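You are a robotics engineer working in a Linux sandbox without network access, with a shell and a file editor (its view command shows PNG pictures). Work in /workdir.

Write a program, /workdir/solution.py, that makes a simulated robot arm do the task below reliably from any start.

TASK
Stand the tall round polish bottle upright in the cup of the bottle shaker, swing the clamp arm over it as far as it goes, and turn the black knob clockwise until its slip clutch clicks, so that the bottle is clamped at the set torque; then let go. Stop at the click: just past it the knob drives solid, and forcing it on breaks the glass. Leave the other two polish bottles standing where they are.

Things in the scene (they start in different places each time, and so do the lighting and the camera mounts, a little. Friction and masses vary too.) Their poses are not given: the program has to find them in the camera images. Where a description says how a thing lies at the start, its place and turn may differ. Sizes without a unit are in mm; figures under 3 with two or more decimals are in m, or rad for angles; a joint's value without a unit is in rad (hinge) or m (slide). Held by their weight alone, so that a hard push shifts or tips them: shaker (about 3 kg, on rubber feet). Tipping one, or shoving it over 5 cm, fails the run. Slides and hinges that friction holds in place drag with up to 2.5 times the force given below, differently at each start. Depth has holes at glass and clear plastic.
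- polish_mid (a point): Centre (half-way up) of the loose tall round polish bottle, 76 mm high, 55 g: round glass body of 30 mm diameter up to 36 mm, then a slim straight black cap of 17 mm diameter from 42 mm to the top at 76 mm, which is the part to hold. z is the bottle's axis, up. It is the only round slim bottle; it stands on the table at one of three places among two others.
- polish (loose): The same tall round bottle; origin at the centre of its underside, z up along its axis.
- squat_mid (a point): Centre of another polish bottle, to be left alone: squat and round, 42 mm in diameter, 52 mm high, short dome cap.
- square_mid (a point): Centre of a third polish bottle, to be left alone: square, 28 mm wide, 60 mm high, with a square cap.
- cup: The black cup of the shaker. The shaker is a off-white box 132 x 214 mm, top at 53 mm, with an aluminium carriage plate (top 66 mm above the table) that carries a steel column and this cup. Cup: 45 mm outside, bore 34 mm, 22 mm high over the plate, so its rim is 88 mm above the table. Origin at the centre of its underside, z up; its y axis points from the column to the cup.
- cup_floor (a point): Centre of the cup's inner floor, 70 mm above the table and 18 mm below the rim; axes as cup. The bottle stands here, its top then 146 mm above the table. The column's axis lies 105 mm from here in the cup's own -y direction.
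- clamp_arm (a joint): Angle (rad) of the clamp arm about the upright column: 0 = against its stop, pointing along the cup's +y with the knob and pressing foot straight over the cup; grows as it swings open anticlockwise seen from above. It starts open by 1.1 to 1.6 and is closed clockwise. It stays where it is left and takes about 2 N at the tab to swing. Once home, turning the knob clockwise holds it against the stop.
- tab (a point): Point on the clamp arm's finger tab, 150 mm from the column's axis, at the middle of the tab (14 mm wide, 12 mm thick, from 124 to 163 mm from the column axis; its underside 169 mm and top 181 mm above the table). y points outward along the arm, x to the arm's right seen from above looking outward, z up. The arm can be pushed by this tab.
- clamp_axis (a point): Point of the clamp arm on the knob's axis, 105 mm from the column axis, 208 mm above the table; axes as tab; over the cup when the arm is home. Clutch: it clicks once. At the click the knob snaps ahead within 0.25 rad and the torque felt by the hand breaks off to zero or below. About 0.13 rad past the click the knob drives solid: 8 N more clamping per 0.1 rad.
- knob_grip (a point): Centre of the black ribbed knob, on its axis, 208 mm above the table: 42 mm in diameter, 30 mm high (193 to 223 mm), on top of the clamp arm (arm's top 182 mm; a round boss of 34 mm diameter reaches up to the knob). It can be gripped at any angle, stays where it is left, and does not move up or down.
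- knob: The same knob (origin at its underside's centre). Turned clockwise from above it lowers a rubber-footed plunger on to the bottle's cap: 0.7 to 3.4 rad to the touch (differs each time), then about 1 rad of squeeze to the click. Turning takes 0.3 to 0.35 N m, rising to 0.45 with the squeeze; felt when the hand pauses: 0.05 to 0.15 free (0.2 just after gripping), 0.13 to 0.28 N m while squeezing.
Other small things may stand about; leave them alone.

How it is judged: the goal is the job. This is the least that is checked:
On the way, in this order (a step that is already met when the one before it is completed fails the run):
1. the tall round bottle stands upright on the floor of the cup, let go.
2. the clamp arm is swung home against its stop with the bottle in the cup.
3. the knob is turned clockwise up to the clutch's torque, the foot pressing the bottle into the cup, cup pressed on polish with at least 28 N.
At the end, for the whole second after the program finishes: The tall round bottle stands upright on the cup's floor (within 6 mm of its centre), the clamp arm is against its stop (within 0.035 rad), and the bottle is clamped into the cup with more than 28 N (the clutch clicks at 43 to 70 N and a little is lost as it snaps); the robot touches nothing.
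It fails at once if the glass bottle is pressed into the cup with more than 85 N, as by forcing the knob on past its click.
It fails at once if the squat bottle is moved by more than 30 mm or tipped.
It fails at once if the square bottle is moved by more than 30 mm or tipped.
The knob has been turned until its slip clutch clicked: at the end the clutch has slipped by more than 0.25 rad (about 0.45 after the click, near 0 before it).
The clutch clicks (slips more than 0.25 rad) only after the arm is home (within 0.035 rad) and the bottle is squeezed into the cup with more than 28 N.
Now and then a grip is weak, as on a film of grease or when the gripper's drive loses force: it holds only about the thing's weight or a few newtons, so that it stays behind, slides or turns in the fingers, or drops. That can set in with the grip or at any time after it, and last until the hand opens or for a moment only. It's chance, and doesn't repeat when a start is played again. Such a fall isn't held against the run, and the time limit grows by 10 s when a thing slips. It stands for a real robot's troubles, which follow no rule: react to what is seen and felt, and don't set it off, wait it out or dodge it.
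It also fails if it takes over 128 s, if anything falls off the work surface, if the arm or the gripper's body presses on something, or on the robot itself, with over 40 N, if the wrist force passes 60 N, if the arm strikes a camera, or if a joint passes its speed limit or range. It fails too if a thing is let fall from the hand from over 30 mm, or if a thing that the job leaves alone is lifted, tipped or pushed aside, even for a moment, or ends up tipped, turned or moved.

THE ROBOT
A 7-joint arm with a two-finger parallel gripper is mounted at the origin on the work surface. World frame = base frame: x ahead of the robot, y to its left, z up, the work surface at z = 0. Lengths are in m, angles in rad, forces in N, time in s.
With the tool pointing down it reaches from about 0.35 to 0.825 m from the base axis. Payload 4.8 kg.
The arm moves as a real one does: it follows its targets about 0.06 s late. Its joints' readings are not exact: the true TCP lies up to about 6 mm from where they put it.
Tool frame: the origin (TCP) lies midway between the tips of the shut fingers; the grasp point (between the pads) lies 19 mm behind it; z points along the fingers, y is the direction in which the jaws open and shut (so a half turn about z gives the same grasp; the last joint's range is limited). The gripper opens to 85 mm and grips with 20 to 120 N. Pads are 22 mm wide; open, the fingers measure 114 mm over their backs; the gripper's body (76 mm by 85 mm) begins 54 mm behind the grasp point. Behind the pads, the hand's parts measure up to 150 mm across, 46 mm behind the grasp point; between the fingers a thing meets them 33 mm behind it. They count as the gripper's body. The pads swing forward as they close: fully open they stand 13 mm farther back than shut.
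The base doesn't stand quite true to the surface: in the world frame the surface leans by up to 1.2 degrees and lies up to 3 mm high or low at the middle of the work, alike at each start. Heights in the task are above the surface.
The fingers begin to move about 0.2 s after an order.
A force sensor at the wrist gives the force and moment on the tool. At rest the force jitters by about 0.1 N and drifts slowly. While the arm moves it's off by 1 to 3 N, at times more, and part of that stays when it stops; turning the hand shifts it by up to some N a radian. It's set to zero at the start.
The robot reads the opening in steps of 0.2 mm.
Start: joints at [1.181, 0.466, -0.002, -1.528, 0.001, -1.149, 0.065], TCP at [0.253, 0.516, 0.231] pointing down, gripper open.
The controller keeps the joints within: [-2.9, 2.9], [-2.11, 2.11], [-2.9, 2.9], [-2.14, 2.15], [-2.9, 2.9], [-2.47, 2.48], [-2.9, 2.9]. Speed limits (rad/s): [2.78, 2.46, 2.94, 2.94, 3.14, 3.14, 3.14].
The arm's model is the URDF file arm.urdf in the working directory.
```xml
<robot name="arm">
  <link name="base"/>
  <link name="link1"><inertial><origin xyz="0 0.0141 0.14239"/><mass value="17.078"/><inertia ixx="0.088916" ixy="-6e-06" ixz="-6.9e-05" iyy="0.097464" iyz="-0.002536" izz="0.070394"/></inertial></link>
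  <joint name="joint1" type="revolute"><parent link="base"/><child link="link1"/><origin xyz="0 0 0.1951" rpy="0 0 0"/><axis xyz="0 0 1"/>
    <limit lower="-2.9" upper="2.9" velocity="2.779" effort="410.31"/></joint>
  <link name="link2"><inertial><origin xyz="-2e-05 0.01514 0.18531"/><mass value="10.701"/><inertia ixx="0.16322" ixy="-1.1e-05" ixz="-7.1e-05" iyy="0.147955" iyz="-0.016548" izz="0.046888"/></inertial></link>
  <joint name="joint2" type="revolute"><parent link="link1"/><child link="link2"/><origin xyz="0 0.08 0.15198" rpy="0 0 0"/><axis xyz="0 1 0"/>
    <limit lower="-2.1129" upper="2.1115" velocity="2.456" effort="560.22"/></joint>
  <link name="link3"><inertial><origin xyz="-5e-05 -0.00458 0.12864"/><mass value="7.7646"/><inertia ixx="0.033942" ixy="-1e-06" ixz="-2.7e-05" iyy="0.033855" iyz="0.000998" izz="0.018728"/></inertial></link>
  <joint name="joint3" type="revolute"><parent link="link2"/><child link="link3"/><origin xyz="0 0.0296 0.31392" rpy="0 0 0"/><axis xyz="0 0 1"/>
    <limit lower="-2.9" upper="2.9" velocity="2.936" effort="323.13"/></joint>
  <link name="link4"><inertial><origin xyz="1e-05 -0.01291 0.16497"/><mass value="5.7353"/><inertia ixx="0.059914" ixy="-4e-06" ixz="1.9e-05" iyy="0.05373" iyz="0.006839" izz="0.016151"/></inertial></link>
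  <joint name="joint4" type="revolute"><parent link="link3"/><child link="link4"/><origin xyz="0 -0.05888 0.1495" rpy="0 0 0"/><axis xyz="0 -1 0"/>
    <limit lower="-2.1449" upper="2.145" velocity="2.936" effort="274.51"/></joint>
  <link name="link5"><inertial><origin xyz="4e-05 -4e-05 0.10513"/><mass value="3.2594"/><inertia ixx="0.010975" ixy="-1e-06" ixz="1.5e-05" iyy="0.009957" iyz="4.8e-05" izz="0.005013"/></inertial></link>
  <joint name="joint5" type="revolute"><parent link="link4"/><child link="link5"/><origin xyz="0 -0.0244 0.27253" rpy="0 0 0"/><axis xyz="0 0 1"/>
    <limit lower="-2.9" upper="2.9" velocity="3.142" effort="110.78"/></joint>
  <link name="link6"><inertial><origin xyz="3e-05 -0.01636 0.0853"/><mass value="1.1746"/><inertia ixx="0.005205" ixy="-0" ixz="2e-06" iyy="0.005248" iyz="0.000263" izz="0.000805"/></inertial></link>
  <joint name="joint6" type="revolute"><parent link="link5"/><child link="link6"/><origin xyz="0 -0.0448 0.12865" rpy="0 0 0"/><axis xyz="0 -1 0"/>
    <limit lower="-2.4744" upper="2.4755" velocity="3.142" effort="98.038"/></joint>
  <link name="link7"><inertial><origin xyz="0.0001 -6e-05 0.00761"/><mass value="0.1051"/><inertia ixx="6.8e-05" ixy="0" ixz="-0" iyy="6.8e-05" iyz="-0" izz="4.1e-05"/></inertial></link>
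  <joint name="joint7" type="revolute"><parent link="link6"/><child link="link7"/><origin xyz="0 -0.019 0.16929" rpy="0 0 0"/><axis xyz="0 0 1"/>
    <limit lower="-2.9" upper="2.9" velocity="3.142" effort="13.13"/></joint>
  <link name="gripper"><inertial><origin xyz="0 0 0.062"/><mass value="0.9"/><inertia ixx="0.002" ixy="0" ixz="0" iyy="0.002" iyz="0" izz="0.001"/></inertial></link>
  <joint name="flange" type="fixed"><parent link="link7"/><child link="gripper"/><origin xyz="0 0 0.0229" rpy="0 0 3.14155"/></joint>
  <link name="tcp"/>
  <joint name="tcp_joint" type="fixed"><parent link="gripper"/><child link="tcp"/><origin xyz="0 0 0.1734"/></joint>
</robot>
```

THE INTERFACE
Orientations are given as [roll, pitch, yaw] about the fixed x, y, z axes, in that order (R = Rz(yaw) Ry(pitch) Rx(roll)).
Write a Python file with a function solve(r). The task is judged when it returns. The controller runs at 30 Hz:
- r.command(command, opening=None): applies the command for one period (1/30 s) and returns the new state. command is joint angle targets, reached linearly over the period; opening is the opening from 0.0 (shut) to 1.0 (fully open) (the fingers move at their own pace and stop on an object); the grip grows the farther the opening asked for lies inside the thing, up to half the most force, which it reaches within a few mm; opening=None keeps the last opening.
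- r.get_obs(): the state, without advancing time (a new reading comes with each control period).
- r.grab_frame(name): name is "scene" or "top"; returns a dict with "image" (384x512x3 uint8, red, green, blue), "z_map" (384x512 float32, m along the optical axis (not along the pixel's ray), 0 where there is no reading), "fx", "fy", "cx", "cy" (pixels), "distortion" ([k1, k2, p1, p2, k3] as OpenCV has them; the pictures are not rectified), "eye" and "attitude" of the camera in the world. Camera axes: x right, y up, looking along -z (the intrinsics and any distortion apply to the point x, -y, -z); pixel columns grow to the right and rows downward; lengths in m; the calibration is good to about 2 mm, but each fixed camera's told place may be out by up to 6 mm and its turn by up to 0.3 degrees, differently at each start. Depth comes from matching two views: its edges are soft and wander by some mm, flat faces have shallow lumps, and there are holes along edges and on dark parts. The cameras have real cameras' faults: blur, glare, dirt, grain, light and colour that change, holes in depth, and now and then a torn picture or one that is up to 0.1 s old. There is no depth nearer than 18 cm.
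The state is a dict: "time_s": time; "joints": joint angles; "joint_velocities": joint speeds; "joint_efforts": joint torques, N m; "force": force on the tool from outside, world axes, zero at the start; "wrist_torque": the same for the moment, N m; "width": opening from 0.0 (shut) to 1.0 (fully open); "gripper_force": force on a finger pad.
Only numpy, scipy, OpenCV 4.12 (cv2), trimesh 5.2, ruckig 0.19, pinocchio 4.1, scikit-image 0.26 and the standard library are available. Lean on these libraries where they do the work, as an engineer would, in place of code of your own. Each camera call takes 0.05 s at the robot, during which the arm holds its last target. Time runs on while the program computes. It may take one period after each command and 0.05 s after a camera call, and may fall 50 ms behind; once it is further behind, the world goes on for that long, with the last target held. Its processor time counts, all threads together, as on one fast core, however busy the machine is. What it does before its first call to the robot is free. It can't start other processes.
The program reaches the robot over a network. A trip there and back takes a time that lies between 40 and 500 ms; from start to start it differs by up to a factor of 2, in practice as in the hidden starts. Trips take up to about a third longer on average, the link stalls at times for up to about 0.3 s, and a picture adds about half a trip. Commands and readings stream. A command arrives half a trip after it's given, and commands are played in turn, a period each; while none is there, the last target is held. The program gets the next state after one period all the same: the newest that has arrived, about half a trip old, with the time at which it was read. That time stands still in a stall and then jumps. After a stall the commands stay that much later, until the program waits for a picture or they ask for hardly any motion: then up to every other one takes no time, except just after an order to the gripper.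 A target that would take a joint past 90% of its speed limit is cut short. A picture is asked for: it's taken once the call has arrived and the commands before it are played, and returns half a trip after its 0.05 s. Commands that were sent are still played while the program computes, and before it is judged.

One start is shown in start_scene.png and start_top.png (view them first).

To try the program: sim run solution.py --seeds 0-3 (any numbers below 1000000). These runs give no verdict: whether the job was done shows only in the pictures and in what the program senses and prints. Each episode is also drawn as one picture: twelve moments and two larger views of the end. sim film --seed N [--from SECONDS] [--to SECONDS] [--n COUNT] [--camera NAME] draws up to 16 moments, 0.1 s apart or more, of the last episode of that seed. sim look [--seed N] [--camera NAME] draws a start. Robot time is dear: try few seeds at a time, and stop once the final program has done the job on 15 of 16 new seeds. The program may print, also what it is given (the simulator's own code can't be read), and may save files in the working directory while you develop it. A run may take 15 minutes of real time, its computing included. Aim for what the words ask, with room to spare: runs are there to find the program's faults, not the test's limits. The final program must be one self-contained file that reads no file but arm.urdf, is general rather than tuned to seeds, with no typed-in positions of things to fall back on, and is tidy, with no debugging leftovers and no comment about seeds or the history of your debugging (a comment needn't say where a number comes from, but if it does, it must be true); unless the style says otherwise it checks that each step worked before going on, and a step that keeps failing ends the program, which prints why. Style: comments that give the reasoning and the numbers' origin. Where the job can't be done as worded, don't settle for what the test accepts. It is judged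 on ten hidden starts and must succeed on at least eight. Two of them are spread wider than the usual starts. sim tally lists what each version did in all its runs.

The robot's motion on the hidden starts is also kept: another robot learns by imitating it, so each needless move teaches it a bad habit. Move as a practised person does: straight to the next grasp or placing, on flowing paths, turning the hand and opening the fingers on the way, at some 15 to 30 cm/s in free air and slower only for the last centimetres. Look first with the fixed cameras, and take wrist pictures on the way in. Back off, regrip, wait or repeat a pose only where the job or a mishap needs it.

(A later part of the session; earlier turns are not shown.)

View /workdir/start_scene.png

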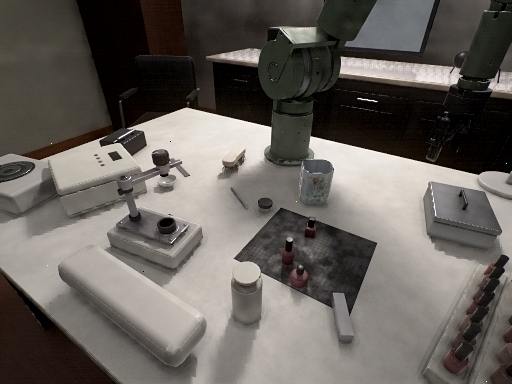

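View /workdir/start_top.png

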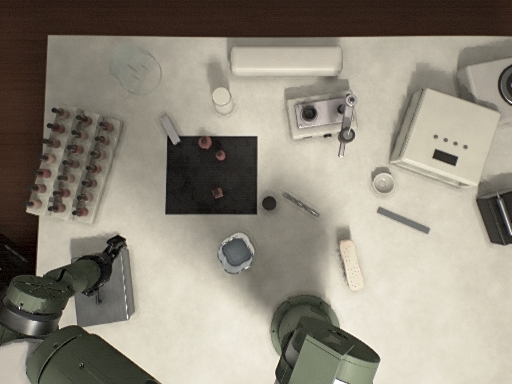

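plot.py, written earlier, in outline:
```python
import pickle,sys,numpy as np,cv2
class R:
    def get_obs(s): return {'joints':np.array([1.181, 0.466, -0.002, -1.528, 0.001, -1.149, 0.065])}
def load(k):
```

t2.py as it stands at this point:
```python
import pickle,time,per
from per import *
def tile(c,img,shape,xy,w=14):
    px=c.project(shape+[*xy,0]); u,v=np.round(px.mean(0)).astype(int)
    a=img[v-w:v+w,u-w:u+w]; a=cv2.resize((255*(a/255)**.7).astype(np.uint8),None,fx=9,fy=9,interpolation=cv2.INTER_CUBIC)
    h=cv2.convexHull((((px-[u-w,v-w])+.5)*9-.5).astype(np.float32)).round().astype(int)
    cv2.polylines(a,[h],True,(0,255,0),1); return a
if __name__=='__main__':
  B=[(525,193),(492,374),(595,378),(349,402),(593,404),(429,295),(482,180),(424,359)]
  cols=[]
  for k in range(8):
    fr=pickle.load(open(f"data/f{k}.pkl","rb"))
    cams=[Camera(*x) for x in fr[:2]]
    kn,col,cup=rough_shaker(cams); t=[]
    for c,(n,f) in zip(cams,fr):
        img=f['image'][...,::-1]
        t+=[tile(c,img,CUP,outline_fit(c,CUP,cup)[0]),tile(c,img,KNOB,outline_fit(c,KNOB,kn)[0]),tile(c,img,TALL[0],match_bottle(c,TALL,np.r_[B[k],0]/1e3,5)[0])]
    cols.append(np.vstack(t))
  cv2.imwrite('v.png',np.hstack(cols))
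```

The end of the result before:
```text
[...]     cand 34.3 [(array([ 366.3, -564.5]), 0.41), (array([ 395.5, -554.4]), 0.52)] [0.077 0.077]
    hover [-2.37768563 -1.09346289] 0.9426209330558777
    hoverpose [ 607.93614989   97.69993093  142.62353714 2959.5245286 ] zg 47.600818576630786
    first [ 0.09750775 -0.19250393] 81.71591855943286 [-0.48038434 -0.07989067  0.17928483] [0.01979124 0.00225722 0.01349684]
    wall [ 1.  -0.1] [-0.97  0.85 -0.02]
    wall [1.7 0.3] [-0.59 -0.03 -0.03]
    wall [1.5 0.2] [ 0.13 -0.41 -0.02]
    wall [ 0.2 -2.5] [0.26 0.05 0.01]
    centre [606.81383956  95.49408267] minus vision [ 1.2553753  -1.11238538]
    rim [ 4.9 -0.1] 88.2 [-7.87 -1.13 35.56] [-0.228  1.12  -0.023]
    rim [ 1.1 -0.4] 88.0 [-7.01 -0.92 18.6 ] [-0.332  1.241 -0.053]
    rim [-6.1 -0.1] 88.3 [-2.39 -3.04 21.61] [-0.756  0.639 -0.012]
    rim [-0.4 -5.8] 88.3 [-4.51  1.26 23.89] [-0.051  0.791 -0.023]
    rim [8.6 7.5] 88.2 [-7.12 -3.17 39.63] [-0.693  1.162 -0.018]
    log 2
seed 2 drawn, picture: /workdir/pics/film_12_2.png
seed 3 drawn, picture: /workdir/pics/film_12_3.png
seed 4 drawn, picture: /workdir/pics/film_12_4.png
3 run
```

```bash
cd /workdir; cat > t6.py <<'E'
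from plot import *
np.set_printoptions(precision=2,suppress=True,linewidth=200)
P=[];I=[]
for k in(3,1,2):
    d=load(k);n=len(d['t']);x=np.arange(n)/30;s=x>6;mk=[(m,i/30) for m,i in d['marks'] if i>180]
    i0=d['marks'][3][1]+40
    P+=[panel(x[s],y.T,nm,mk,H=190) for y,nm in((d['F'][s,2].clip(-2,10),'Fz'),(d['T'][s,:2],'Txy'),(np.c_[d['pose'][s,:2]-d['cmd'][i0,:2],d['cmd'][s,:2]-d['cmd'][i0,:2]]*1e3,'pos'))]
    print(k,d['w'][[100,200,400,-1]],d['gf'][[100,200,400,-1]])
    I+=[cv2.resize(f['image'][150:250,140:240,::-1],(300,300),interpolation=cv2.INTER_CUBIC) for n,f,i in d['fr'][2:]]
cv2.imwrite('v.png',np.vstack(P+[np.hstack(I)]))
E
python t6.py
```

View /workdir/v.png

```text
3 [15.27 15.97 16.21 16.21] [58.94 24.94 24.95 24.86]
1 [15.03 15.03 15.03 15.03] [59.53 58.45 58.57 61.38]
2 [15.27 15.27 15.27 15.27] [58.57 58.43 59.23 63.53]
```

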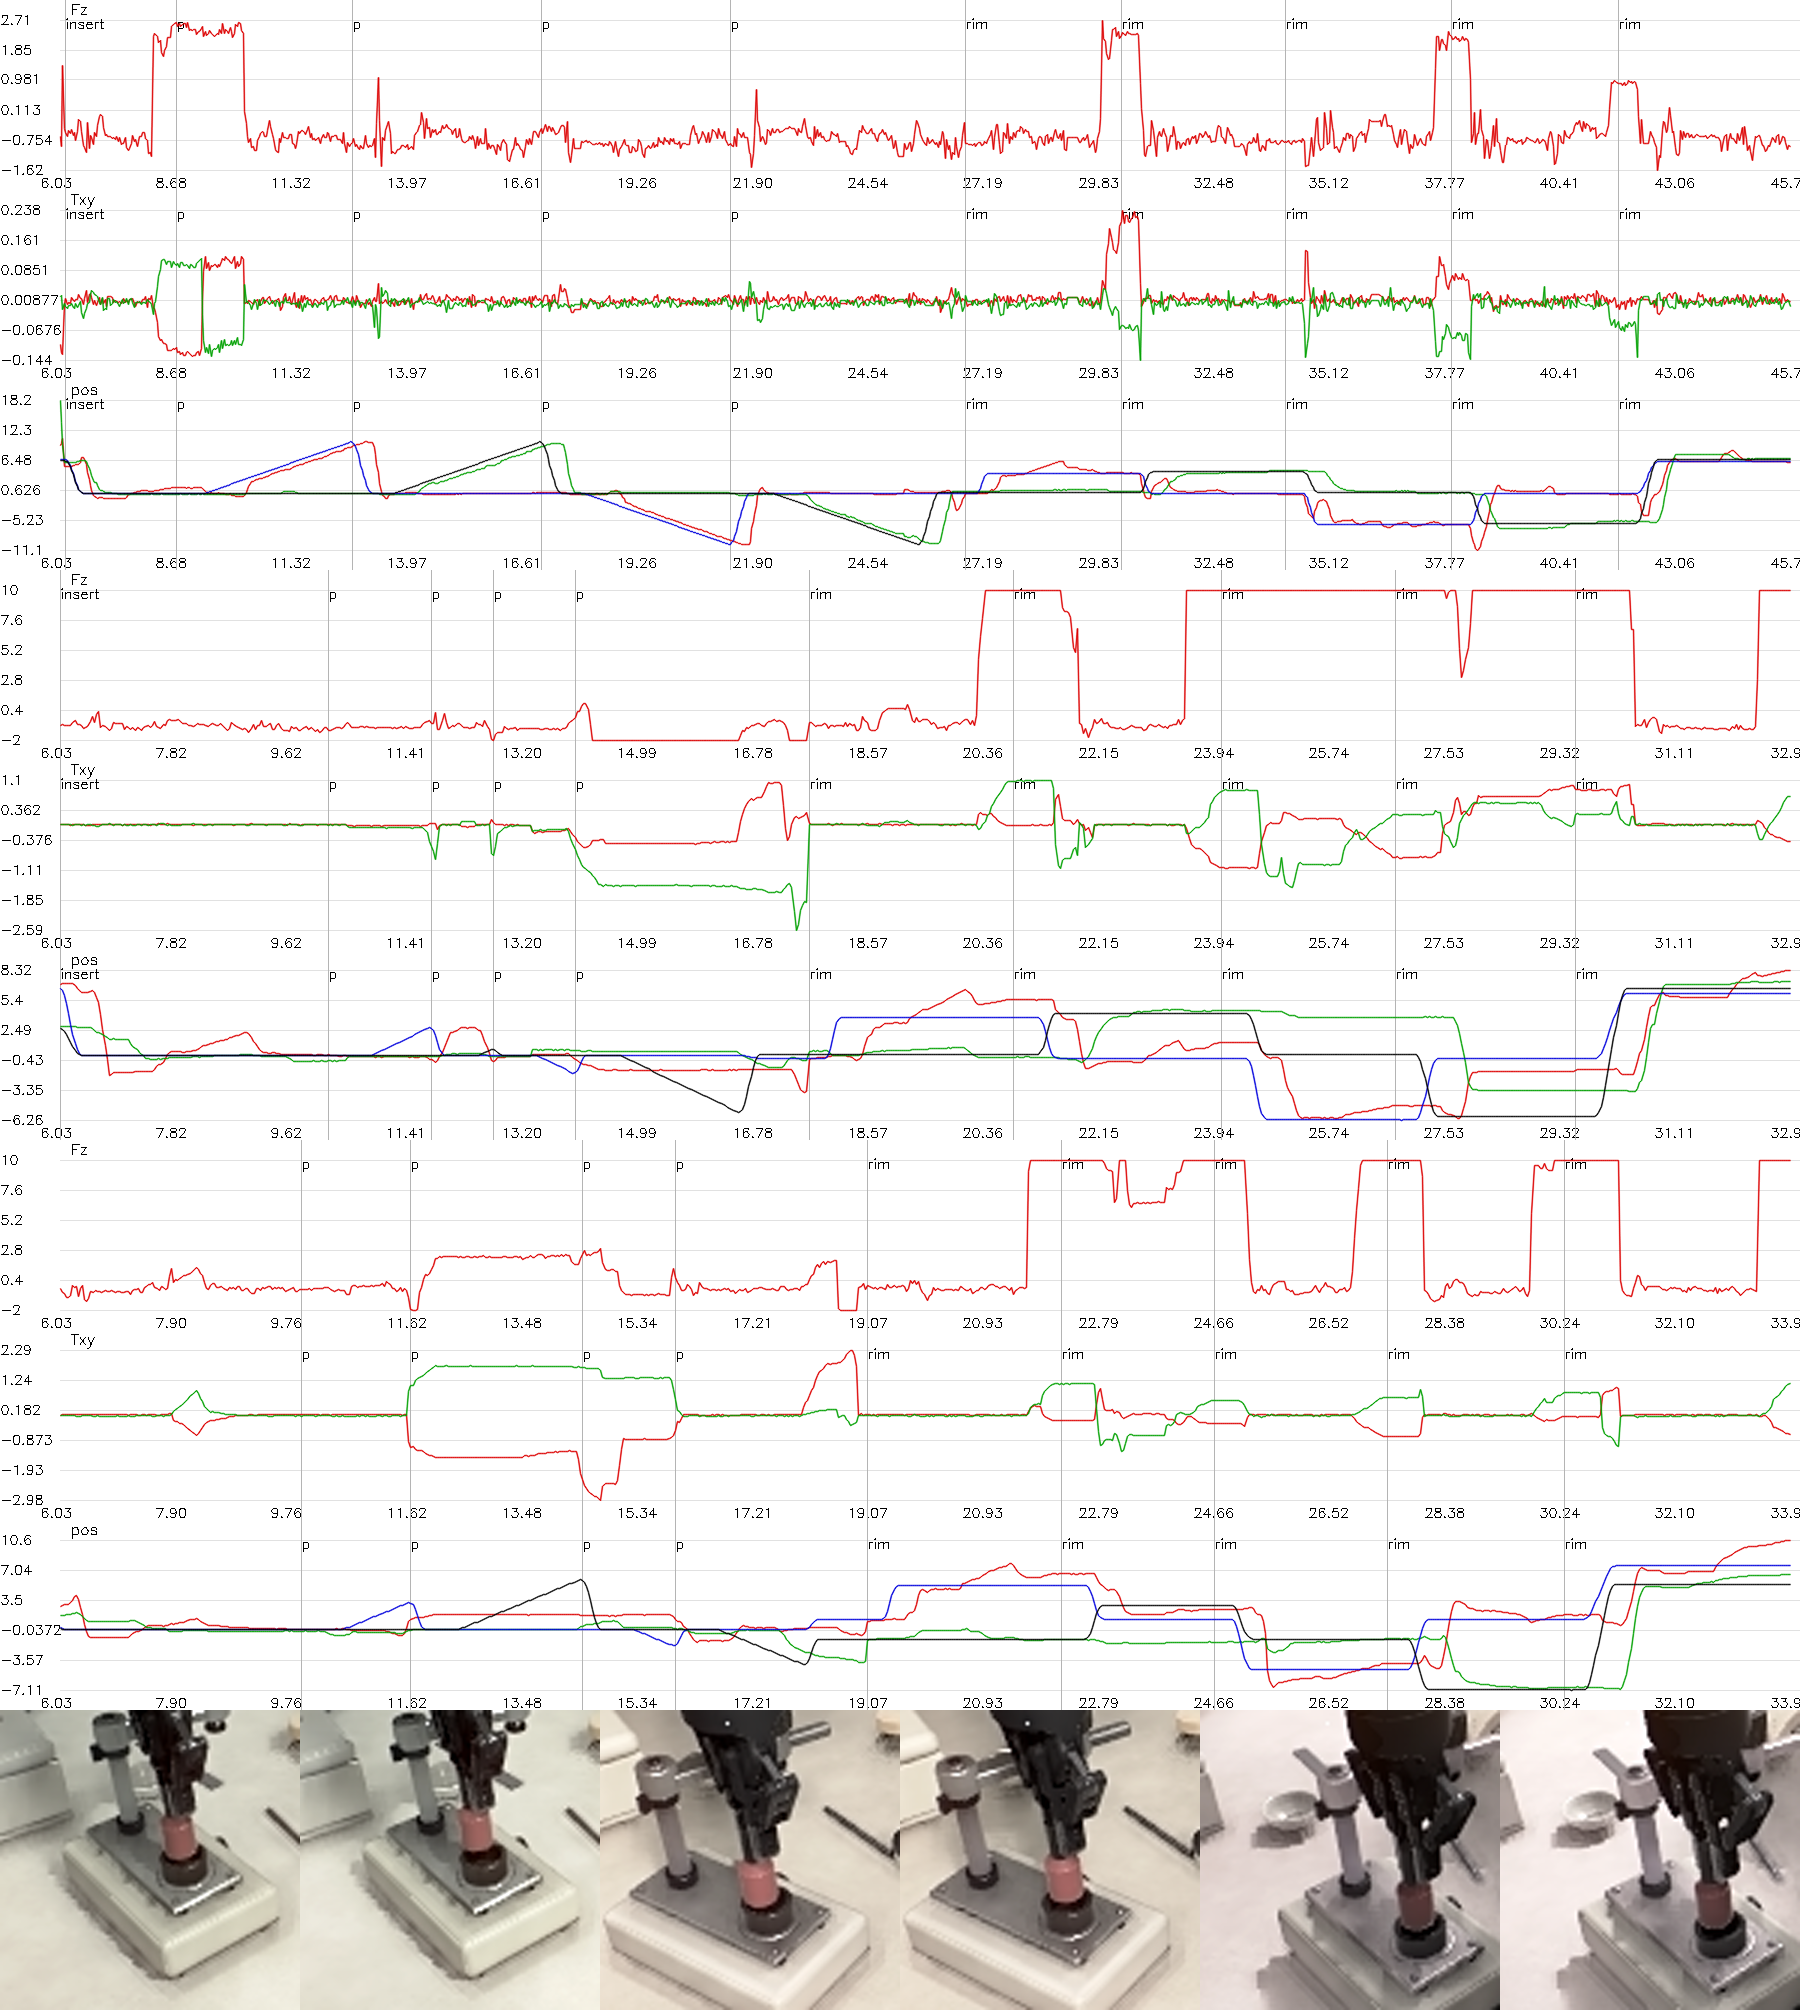

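```bash
cd /workdir; cat > t7.py <<'E'
from plot import *
np.set_printoptions(precision=2,suppress=True,linewidth=200)
log,fr,marks=pickle.load(open('logs/3.pkl','rb'));d=load(3)
C=np.array([l[0] for l in log]);n=len(C);x=np.arange(n)/30
s=(x>5.9)&(x<33);L=12
P=[]
for j in(0,1,3,5):
    P.append(panel(x[s],np.array([np.roll(C[:,j],L)[s],d['q'][s,j]])*1e3-C[250,j]*1e3,f'j{j+1}',H=250))
    if j<2:P.append(panel(x[s],d['eff'][s,j],f'eff{j+1}',H=150))
P.append(panel(x[x<7],np.c_[d['w'],d['gf']][x<7].T,'grip',H=200))
P.append(panel(x[x<7],np.c_[d['F']][x<7].T,'F',H=200))
cv2.imwrite('v.png',np.vstack(P))
E
python t7.py
```

View /workdir/v.png

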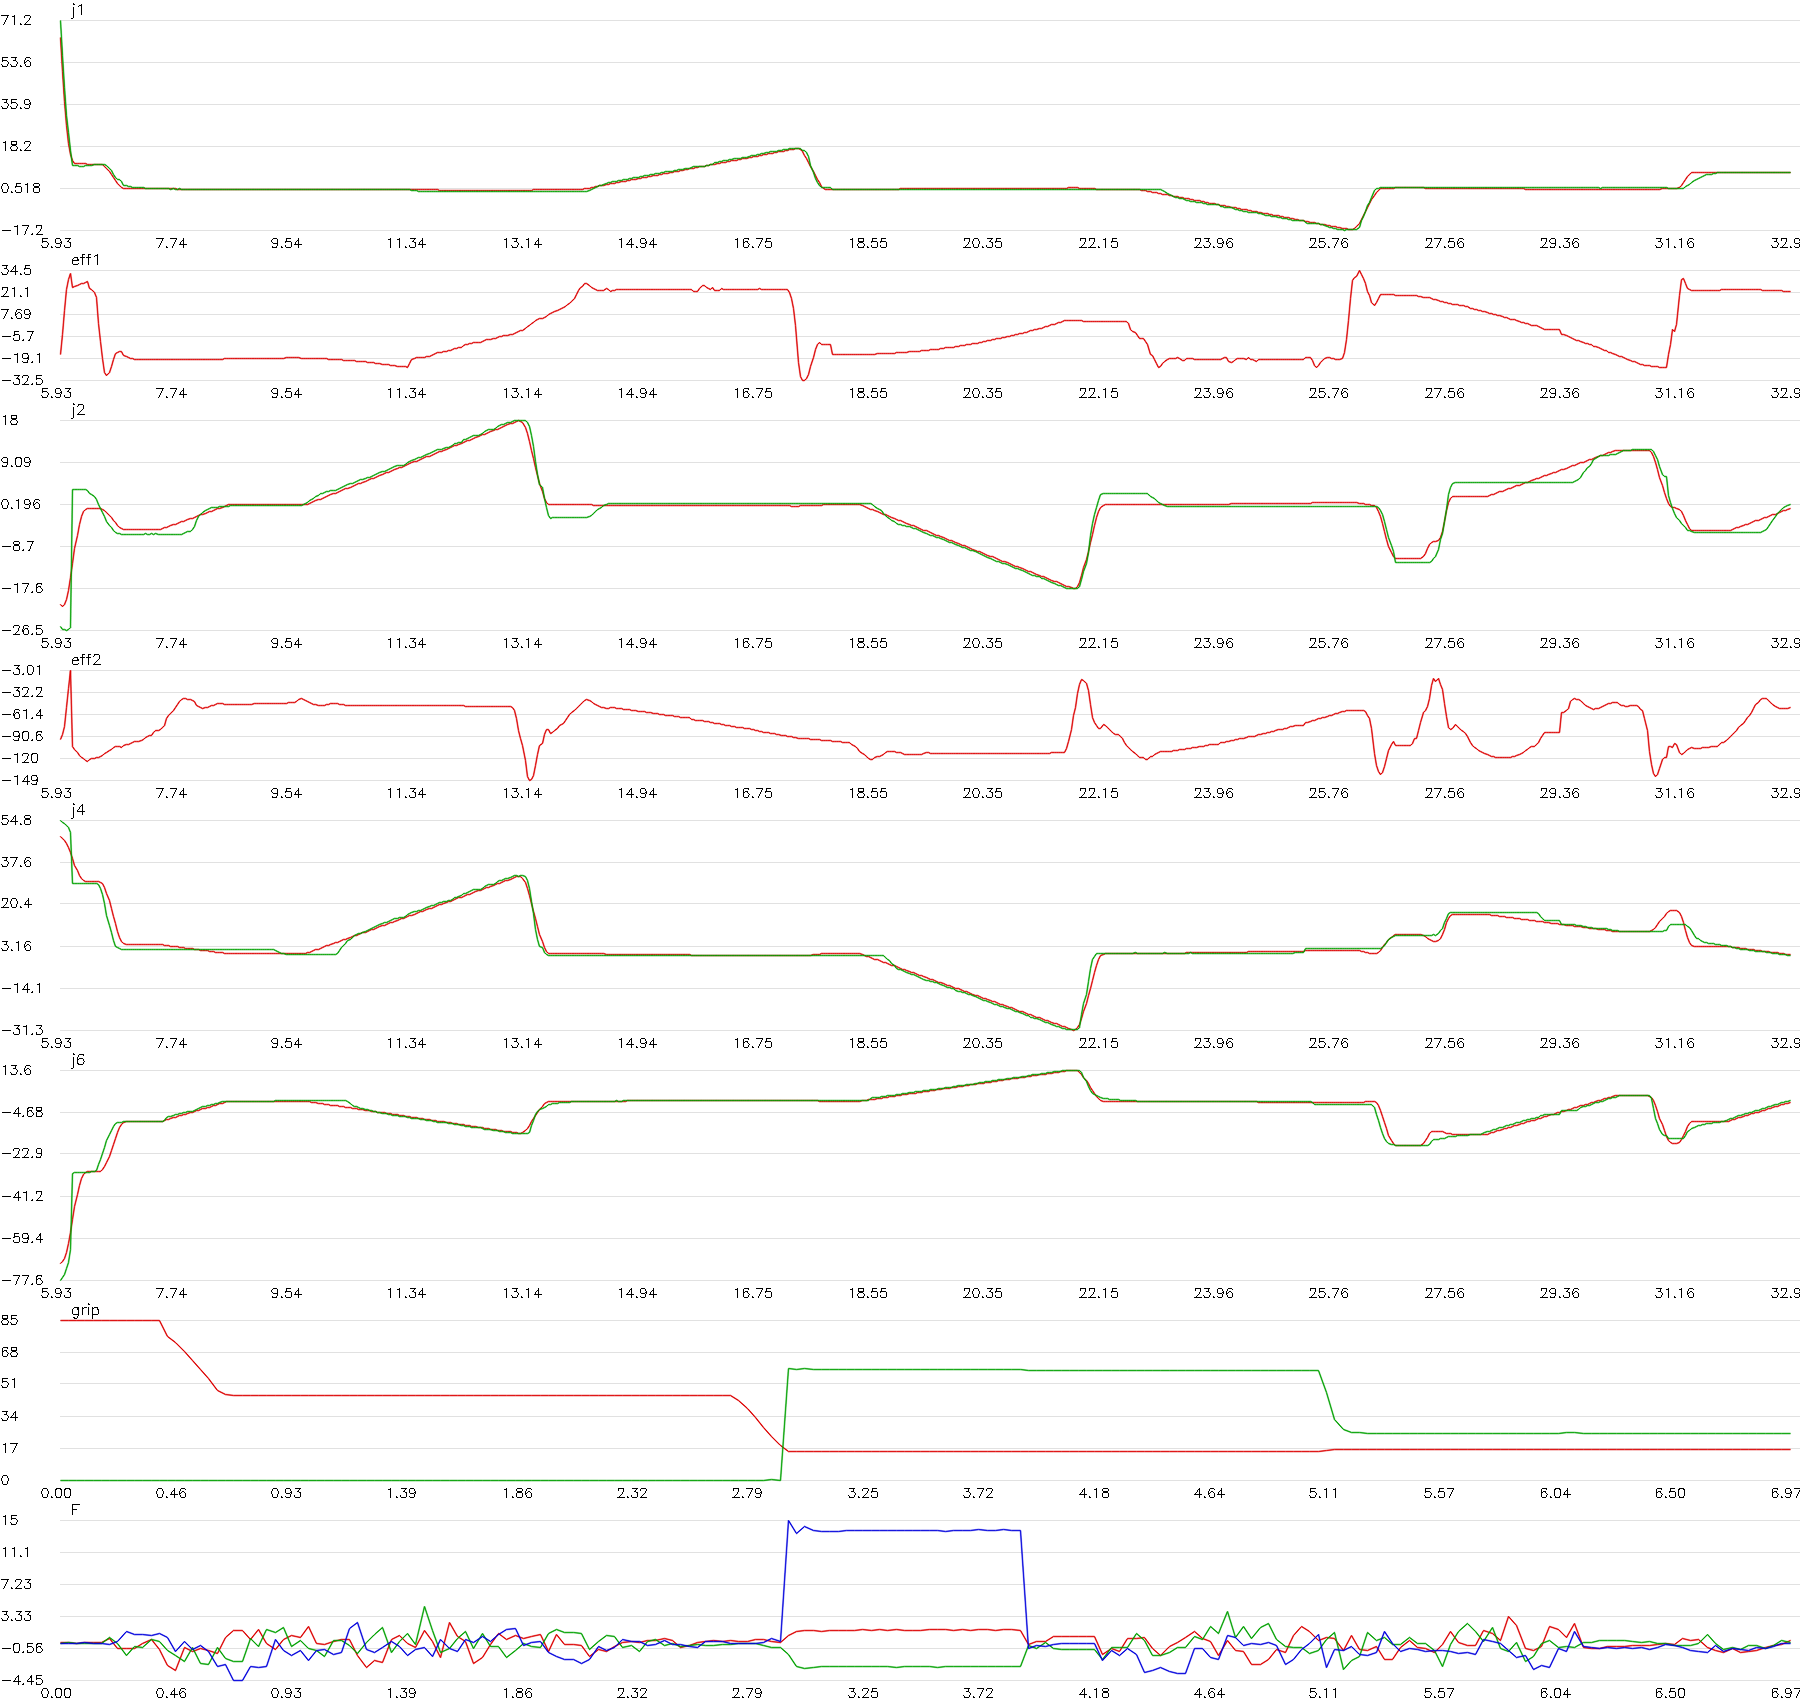

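```bash
cd /workdir; cat > t8.py <<'E'
from plot import *
np.set_printoptions(precision=2,suppress=True,linewidth=200)
for k,a,b,base in((1,14.5,16.5,10),(2,12.2,14.3,10)):
    d=load(k);s=slice(int(a*30),int(b*30));z=slice(base*30-10,base*30+5)
    F=d['F'][s].mean(0)-d['F'][z].mean(0);T=d['T'][s].mean(0)-d['T'][z].mean(0);print('lever',F,T,T[0]/F[1],-T[1]/F[0],d['pose'][s,2].mean())
true={0:(625.2,-20.8),1:(636.33+1.7,20.18+.3),2:(605.56-.8,96.6-1.2),3:(583-2,-29-2)}
for k in range(4):
    d=load(k);cams=[Camera(n,f) for n,f,i in d['fr'][:2]];sc=cams[0];cup=outline_fit(sc,CUP,rough_shaker(cams)[2])[0]
    zg=d['pose'][d['marks'][2][1]-1,2]
    for n,f,i in d['fr'][2:(3 if k==0 else 4)]:
        sc.load(f);p=d['pose'][i];h=p[2]-zg
        seen,q=match_bottle(sc,TALL,np.r_[cup,h],5)
        # depth of body front
        ax=np.r_[seen,h+.018];v=(sc.eye-ax)[:2];v/=np.linalg.norm(v);fp=ax+np.r_[.015*v,0];u,w=np.round(sc.project(fp)).astype(int)
        dz=np.nanmedian(sc.depth[w-3:w+4,u-2:u+3])-(fp-sc.eye)@sc.R[:,2]
        e=(p[:2]+cup-seen)*1e3-true[k]
        print(k,round(h*1e3,1),round(q,2),'err',e,'along',round(e@v,1),'lat',round(e@[-v[1],v[0]],1),'depth',round(dz*1e3,1))
# tears
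for k in range(8):
    fr=pickle.load(open(f"data/f{k}.pkl","rb"))
    o=[]
    for c in(0,1):
        G=[cv2.GaussianBlur(f['image'].mean(2).astype(np.float32),(0,0),1) for n,f in fr[c::2]];G=[g/g.mean()*100 for g in G];m=np.median(G,0)
        o+=[np.abs(g-m).mean(1).max() for g in G]
    print(k,np.array(o))
E
python t8.py
```

```text
lever [ 6.44 -2.14 -1.35] [-0.46 -1.5  -0.01] 0.21358325572187292 0.23306574651751216 0.12847858152764843
lever [-7.41 -6.24  2.63] [-1.46  1.74 -0.03] 0.23312542649246426 0.23485600235940368 0.12650792811448214
0 96.1 0.96 err [ 0.48 -0.79] along -0.3 lat -0.9 depth 5.0
1 96.2 0.96 err [-1.88 -0.48] along -1.6 lat 1.2 depth 5.1
1 96.3 0.96 err [-2.04 -2.79] along -3.5 lat -0.2 depth 5.2
2 95.0 0.94 err [1.67 2.15] along 2.7 lat 0.3 depth -1.2
2 95.4 0.93 err [0.16 2.32] along 1.8 lat 1.5 depth 1.3
3 94.5 0.95 err [3.62 3.82] along 5.3 lat -0.3 depth 4.6
3 96.4 0.93 err [3.58 7.12] along 7.8 lat 1.8 depth 0.7
0 [21.43  8.16  8.23  0.04  0.04  0.04]
1 [3.82 2.89 4.23 1.91 1.62 0.02]
2 [0.7  0.11 0.7  2.33 1.75 5.56]
3 [0.36 3.63 0.79 0.46 0.77 1.13]
4 [ 2.65  3.2  10.64  1.38  9.09  1.53]
5 [3.28 3.22 5.18 0.54 0.46 0.02]
6 [0.39 0.83 0.13 0.53 0.39 1.19]
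7 [1.44 1.56 1.56 4.35 3.15 4.08]
```

```bash
cd /workdir; cat > t9.py <<'E'
from plot import *
from t2 import tile
rows=[[],[],[]]
def tl(c,img,shapes,w=16,Z=15):
    u,v=np.round(c.project(shapes[0]).mean(0)).astype(int)
    a=img[v-w:v+w,u-w:u+w]; a=cv2.resize(a if a.dtype==np.uint8 else np.dstack([np.clip(a*2+40,0,255).astype(np.uint8)]*3),None,fx=Z,fy=Z,interpolation=cv2.INTER_CUBIC)
    for s in shapes:
        for p in ((c.project(s)-[u-w,v-w]+.5)*Z-.5): cv2.circle(a,tuple(p.round().astype(int)),1,(0,255,0),-1)
    return a
for k in range(4):
    d=load(k);cams=[Camera(n,f) for n,f,i in d['fr'][:2]];sc=cams[0];cup=outline_fit(sc,CUP,rough_shaker(cams)[2])[0]
    g=lambda f:(255*(f['image'][...,::-1]/255)**.7).astype(np.uint8)
    rows[0].append(tl(sc,g(d['fr'][0][1]),[solid([(r,z)])+[*cup,0] for r,z in((.0225,.088),(.017,.088),(.0225,.068))]))
    zg=d['pose'][d['marks'][2][1]-1,2];n,f,i=d['fr'][2];sc.load(f);h=d['pose'][i,2]-zg
    seen,q=match_bottle(sc,TALL,np.r_[cup,h],5);S=[solid([(.015,h+z)])+[*seen,0] for z in(0,.036)]
    rows[1].append(tl(sc,g(f),S));rows[2].append(tl(sc,sc.red,S))
cv2.imwrite('v.png',np.vstack([np.hstack(r) for r in rows]))
E
python t9.py
```

View /workdir/v.png

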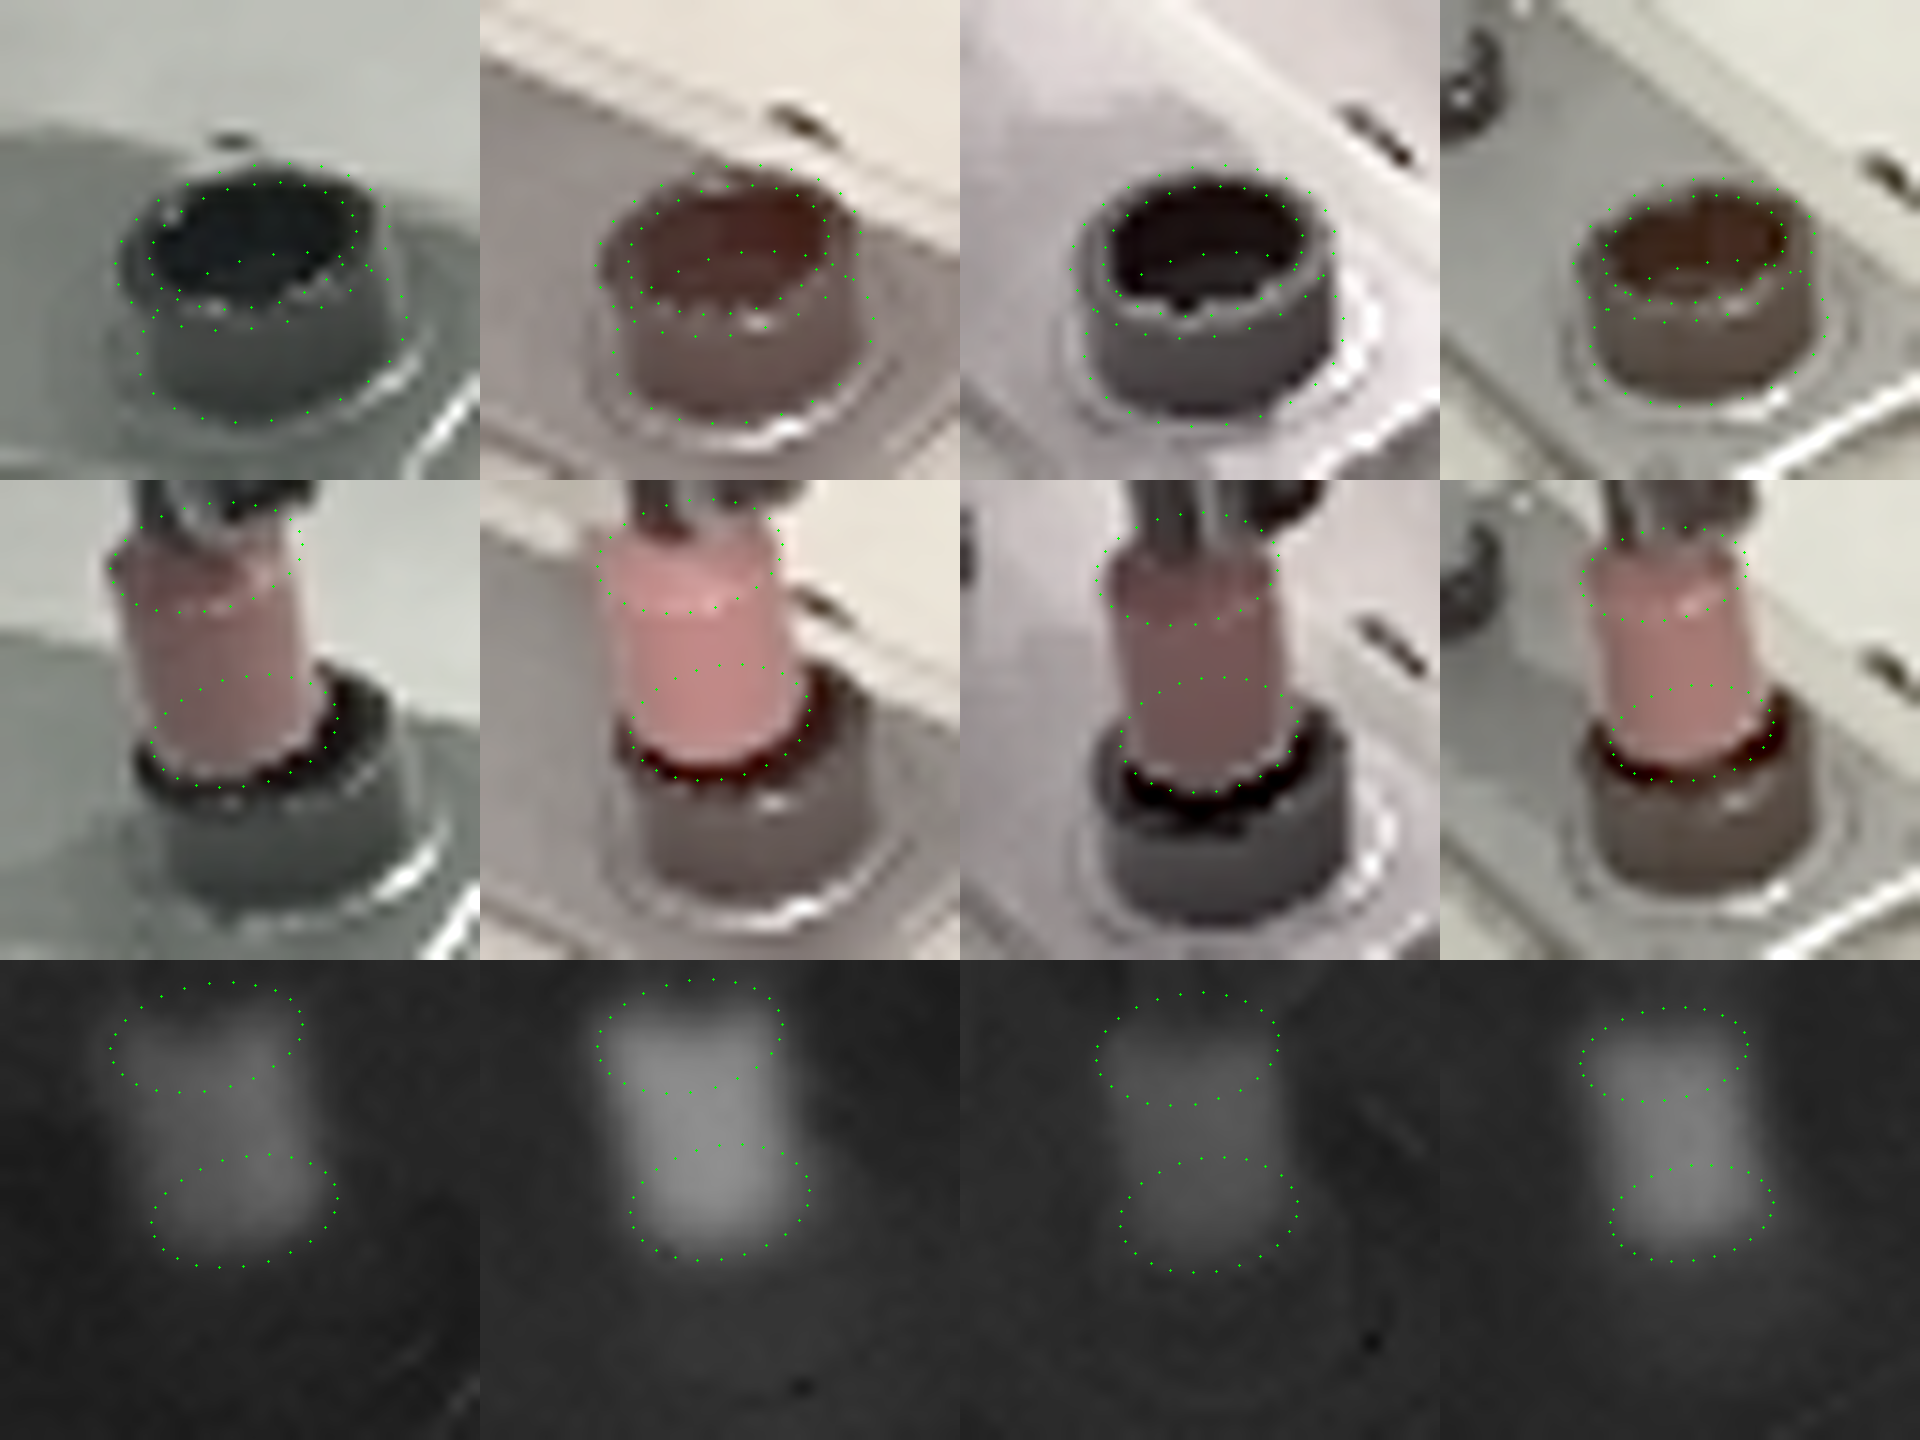

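```bash
cd /workdir; cat >> per.py <<'E'

def edge_fit(cam, shape, xy, sign=1, bottom_only=False, reaches=(4.0, 2.5, 2.0)):
    xy, z = np.array(xy, float), shape[:, 2].mean()
    for reach in reaches:
        hull = cv2.convexHull(cam.project(shape + [*xy, 0]).astype(np.float32))[:, 0]
        hull = np.vstack([hull, hull[:1]])
        along = np.r_[0, np.cumsum(np.linalg.norm(np.diff(hull, axis=0), axis=1))]
        s = np.linspace(0, along[-1], 64, endpoint=False)
        edge = np.c_[np.interp(s, along, hull[:, 0]), np.interp(s, along, hull[:, 1])]
        t = np.roll(edge, -1, 0) - np.roll(edge, 1, 0)
        normal = np.c_[t[:, 1], -t[:, 0]] / np.linalg.norm(t, axis=1)[:, None]
        if bottom_only:
            edge, normal = edge[normal[:, 1] > 0.6], normal[normal[:, 1] > 0.6]
        steps = np.arange(-reach - 1, reach + 1.01, 0.1)
        at = edge[:, None] + normal[:, None] * steps[:, None]
        lum = ndimage.map_coordinates(sign * np.sqrt(cam.grey), [at[..., 1], at[..., 0]], order=1, mode="nearest")
        rise = ndimage.gaussian_filter1d(lum, 5, axis=1, order=1)[:, 10:-10]
        offset, weight = steps[10:-10][rise.argmax(1)], np.clip(rise.max(1), 0, None)
        weight = np.minimum(weight / (np.median(weight) + 1e-9), 1.0)
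        A = np.c_[normal, np.ones(len(normal))]
        hold = np.array([1.0, 0, 100] if bottom_only else [0, 0, 1.0])
        x0=np.array([0,np.median(offset) if bottom_only else 0,0])
        fit = least_squares(lambda x: np.r_[weight * (A @ x - offset), hold * x], x0, loss="cauchy", f_scale=0.4)
        xy = cam.locate(cam.project([*xy, z]) + fit.x[:2], z)
    return xy, np.mean((np.abs(A @ fit.x - offset) < 0.7) & (weight > 0.4)), fit.x[2]
BORE=solid([(0.017,RIM_Z)],48)
E
cat > t10.py <<'E'
from plot import *
np.set_printoptions(precision=1,suppress=True,linewidth=200)
o=[]
for k in range(8):
    fr=pickle.load(open(f"data/f{k}.pkl","rb"))
    c=[Camera(*x) for x in fr[:2]];s=rough_shaker(c);row=[];Q=[]
    for j in (0,2,4):
        c[0].load(fr[j][1]);c[1].load(fr[j+1][1])
        a=edge_fit(c[0],CUP,s[2]);b=edge_fit(c[0],BORE,a[0],reaches=(1.5,1.2));t=edge_fit(c[1],CUP,s[2])[0];kn=edge_fit(c[1],KNOB,s[0])[0]-edge_fit(c[0],KNOB,s[0])[0]
        v=c[0].eye[:2]-t;v/=np.linalg.norm(v);M=np.array([v,[-v[1],v[0]]])
        row.append(np.r_[M@(a[0]-t+kn),M@(b[0]-t+kn),M@(b[0]-a[0])]*1e3);Q.append(b[1])
    print(k,np.array(row).ravel(),np.array(Q)*100,round(b[2],2));o+=row
print(np.mean(o,0),np.std(o,0))
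true={0:(625.2,-20.8),1:(636.33+1.7,20.18+.3),2:(605.56-.8,96.6-1.2),3:(583,-29)}
for k in range(4):
    d=load(k);cams=[Camera(n,f) for n,f,i in d['fr'][:2]];sc=cams[0];c1=edge_fit(sc,CUP,rough_shaker(cams)[2])[0];cup=edge_fit(sc,BORE,c1,reaches=(1.5,1.2))[0]
    zg=d['pose'][d['marks'][2][1]-1,2]
    for n,f,i in d['fr'][2:(3 if k==0 else 4)]:
        sc.load(f);p=d['pose'][i];h=p[2]-zg
        s0,q=match_bottle(sc,TALL,np.r_[cup,h],5)
        seen,q,_=edge_fit(sc,solid([(.015,h),(.015,h+.03)],48),s0,-1,True,(2.5,1.5))
        v=(sc.eye[:2]-cup);v/=np.linalg.norm(v);M=np.array([v,[-v[1],v[0]]])
        print(k,round(q,2),'bore',M@((p[:2]+cup-seen)*1e3-true[k]),'outline',M@((p[:2]+c1-seen)*1e3-true[k]),M@(seen-s0)*1e3)
E
python t10.py
```

```text
0 [ 4.6  0.5  3.4  2.1 -1.1  1.7  5.8  0.5  4.4  1.  -1.4  0.5  4.7  0.3  2.9  0.8 -1.8  0.5] [75.  81.2 75. ] 0.05
1 [ 0.6  2.5 -2.   4.1 -2.6  1.6  0.6  2.5 -2.1  3.5 -2.8  1.   0.7  2.4 -2.   3.7 -2.8  1.3] [92.2 85.9 89.1] 0.18
2 [ 4.   3.8  2.2  4.8 -1.7  1.1  1.5  5.6 -0.3  6.6 -1.7  1.   1.7  4.8  0.1  5.8 -1.7  1. ] [87.5 87.5 87.5] 0.09
3 [ 2.6 -0.2 -0.5 -0.1 -3.1  0.1  3.1 -0.4 -0.  -0.3 -3.1  0.1  2.6 -0.2 -0.6 -0.1 -3.2  0.1] [79.7 76.6 76.6] 0.47
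4 [ 4.8 -0.7  2.4  0.1 -2.4  0.7  4.8 -0.6  2.4  0.1 -2.4  0.7  4.8 -0.5  2.4  0.1 -2.4  0.6] [100. 100. 100.] -0.04
5 [ 4.2  1.1  2.6  3.3 -1.7  2.2  3.6  1.3  2.4  2.2 -1.2  0.9  4.3  1.3  2.8  2.1 -1.5  0.7] [73.4 82.8 78.1] -0.11
6 [ 5.  -2.8  3.  -4.2 -1.9 -1.5  5.1 -2.8  3.1 -4.2 -2.  -1.4  5.  -2.8  3.1 -4.3 -1.9 -1.5] [81.2 81.2 79.7] 0.27
7 [ 4.3 -0.1  2.   1.  -2.3  1.1  4.   0.9  1.   1.6 -2.9  0.7  4.4  1.1  2.   2.4 -2.4  1.3] [90.6 95.3 93.8] 0.26
[ 3.6  0.7  1.5  1.3 -2.2  0.6] [1.5 2.1 1.9 2.8 0.6 0.9]
0 1.0 bore [0.1 2.2] outline [2.7 0.6] [-3.1 -1.3]
1 1.0 bore [-0.3  1. ] outline [2.8 0.9] [-4.3  0.4]
1 1.0 bore [-2.3 -0.2] outline [ 0.9 -0.3] [-4.3  0.2]
2 1.0 bore [0.5 0.8] outline [2.9 0.1] [-0.5  0.4]
2 1.0 bore [0.1 1.9] outline [2.4 1.2] [-0.7  0.4]
3 1.0 bore [6.3 1.6] outline [8.  0.6] [-6.  -0.6]
3 0.93 bore [9.2 2.8] outline [10.9  1.8] [-6.5  0.2]
```

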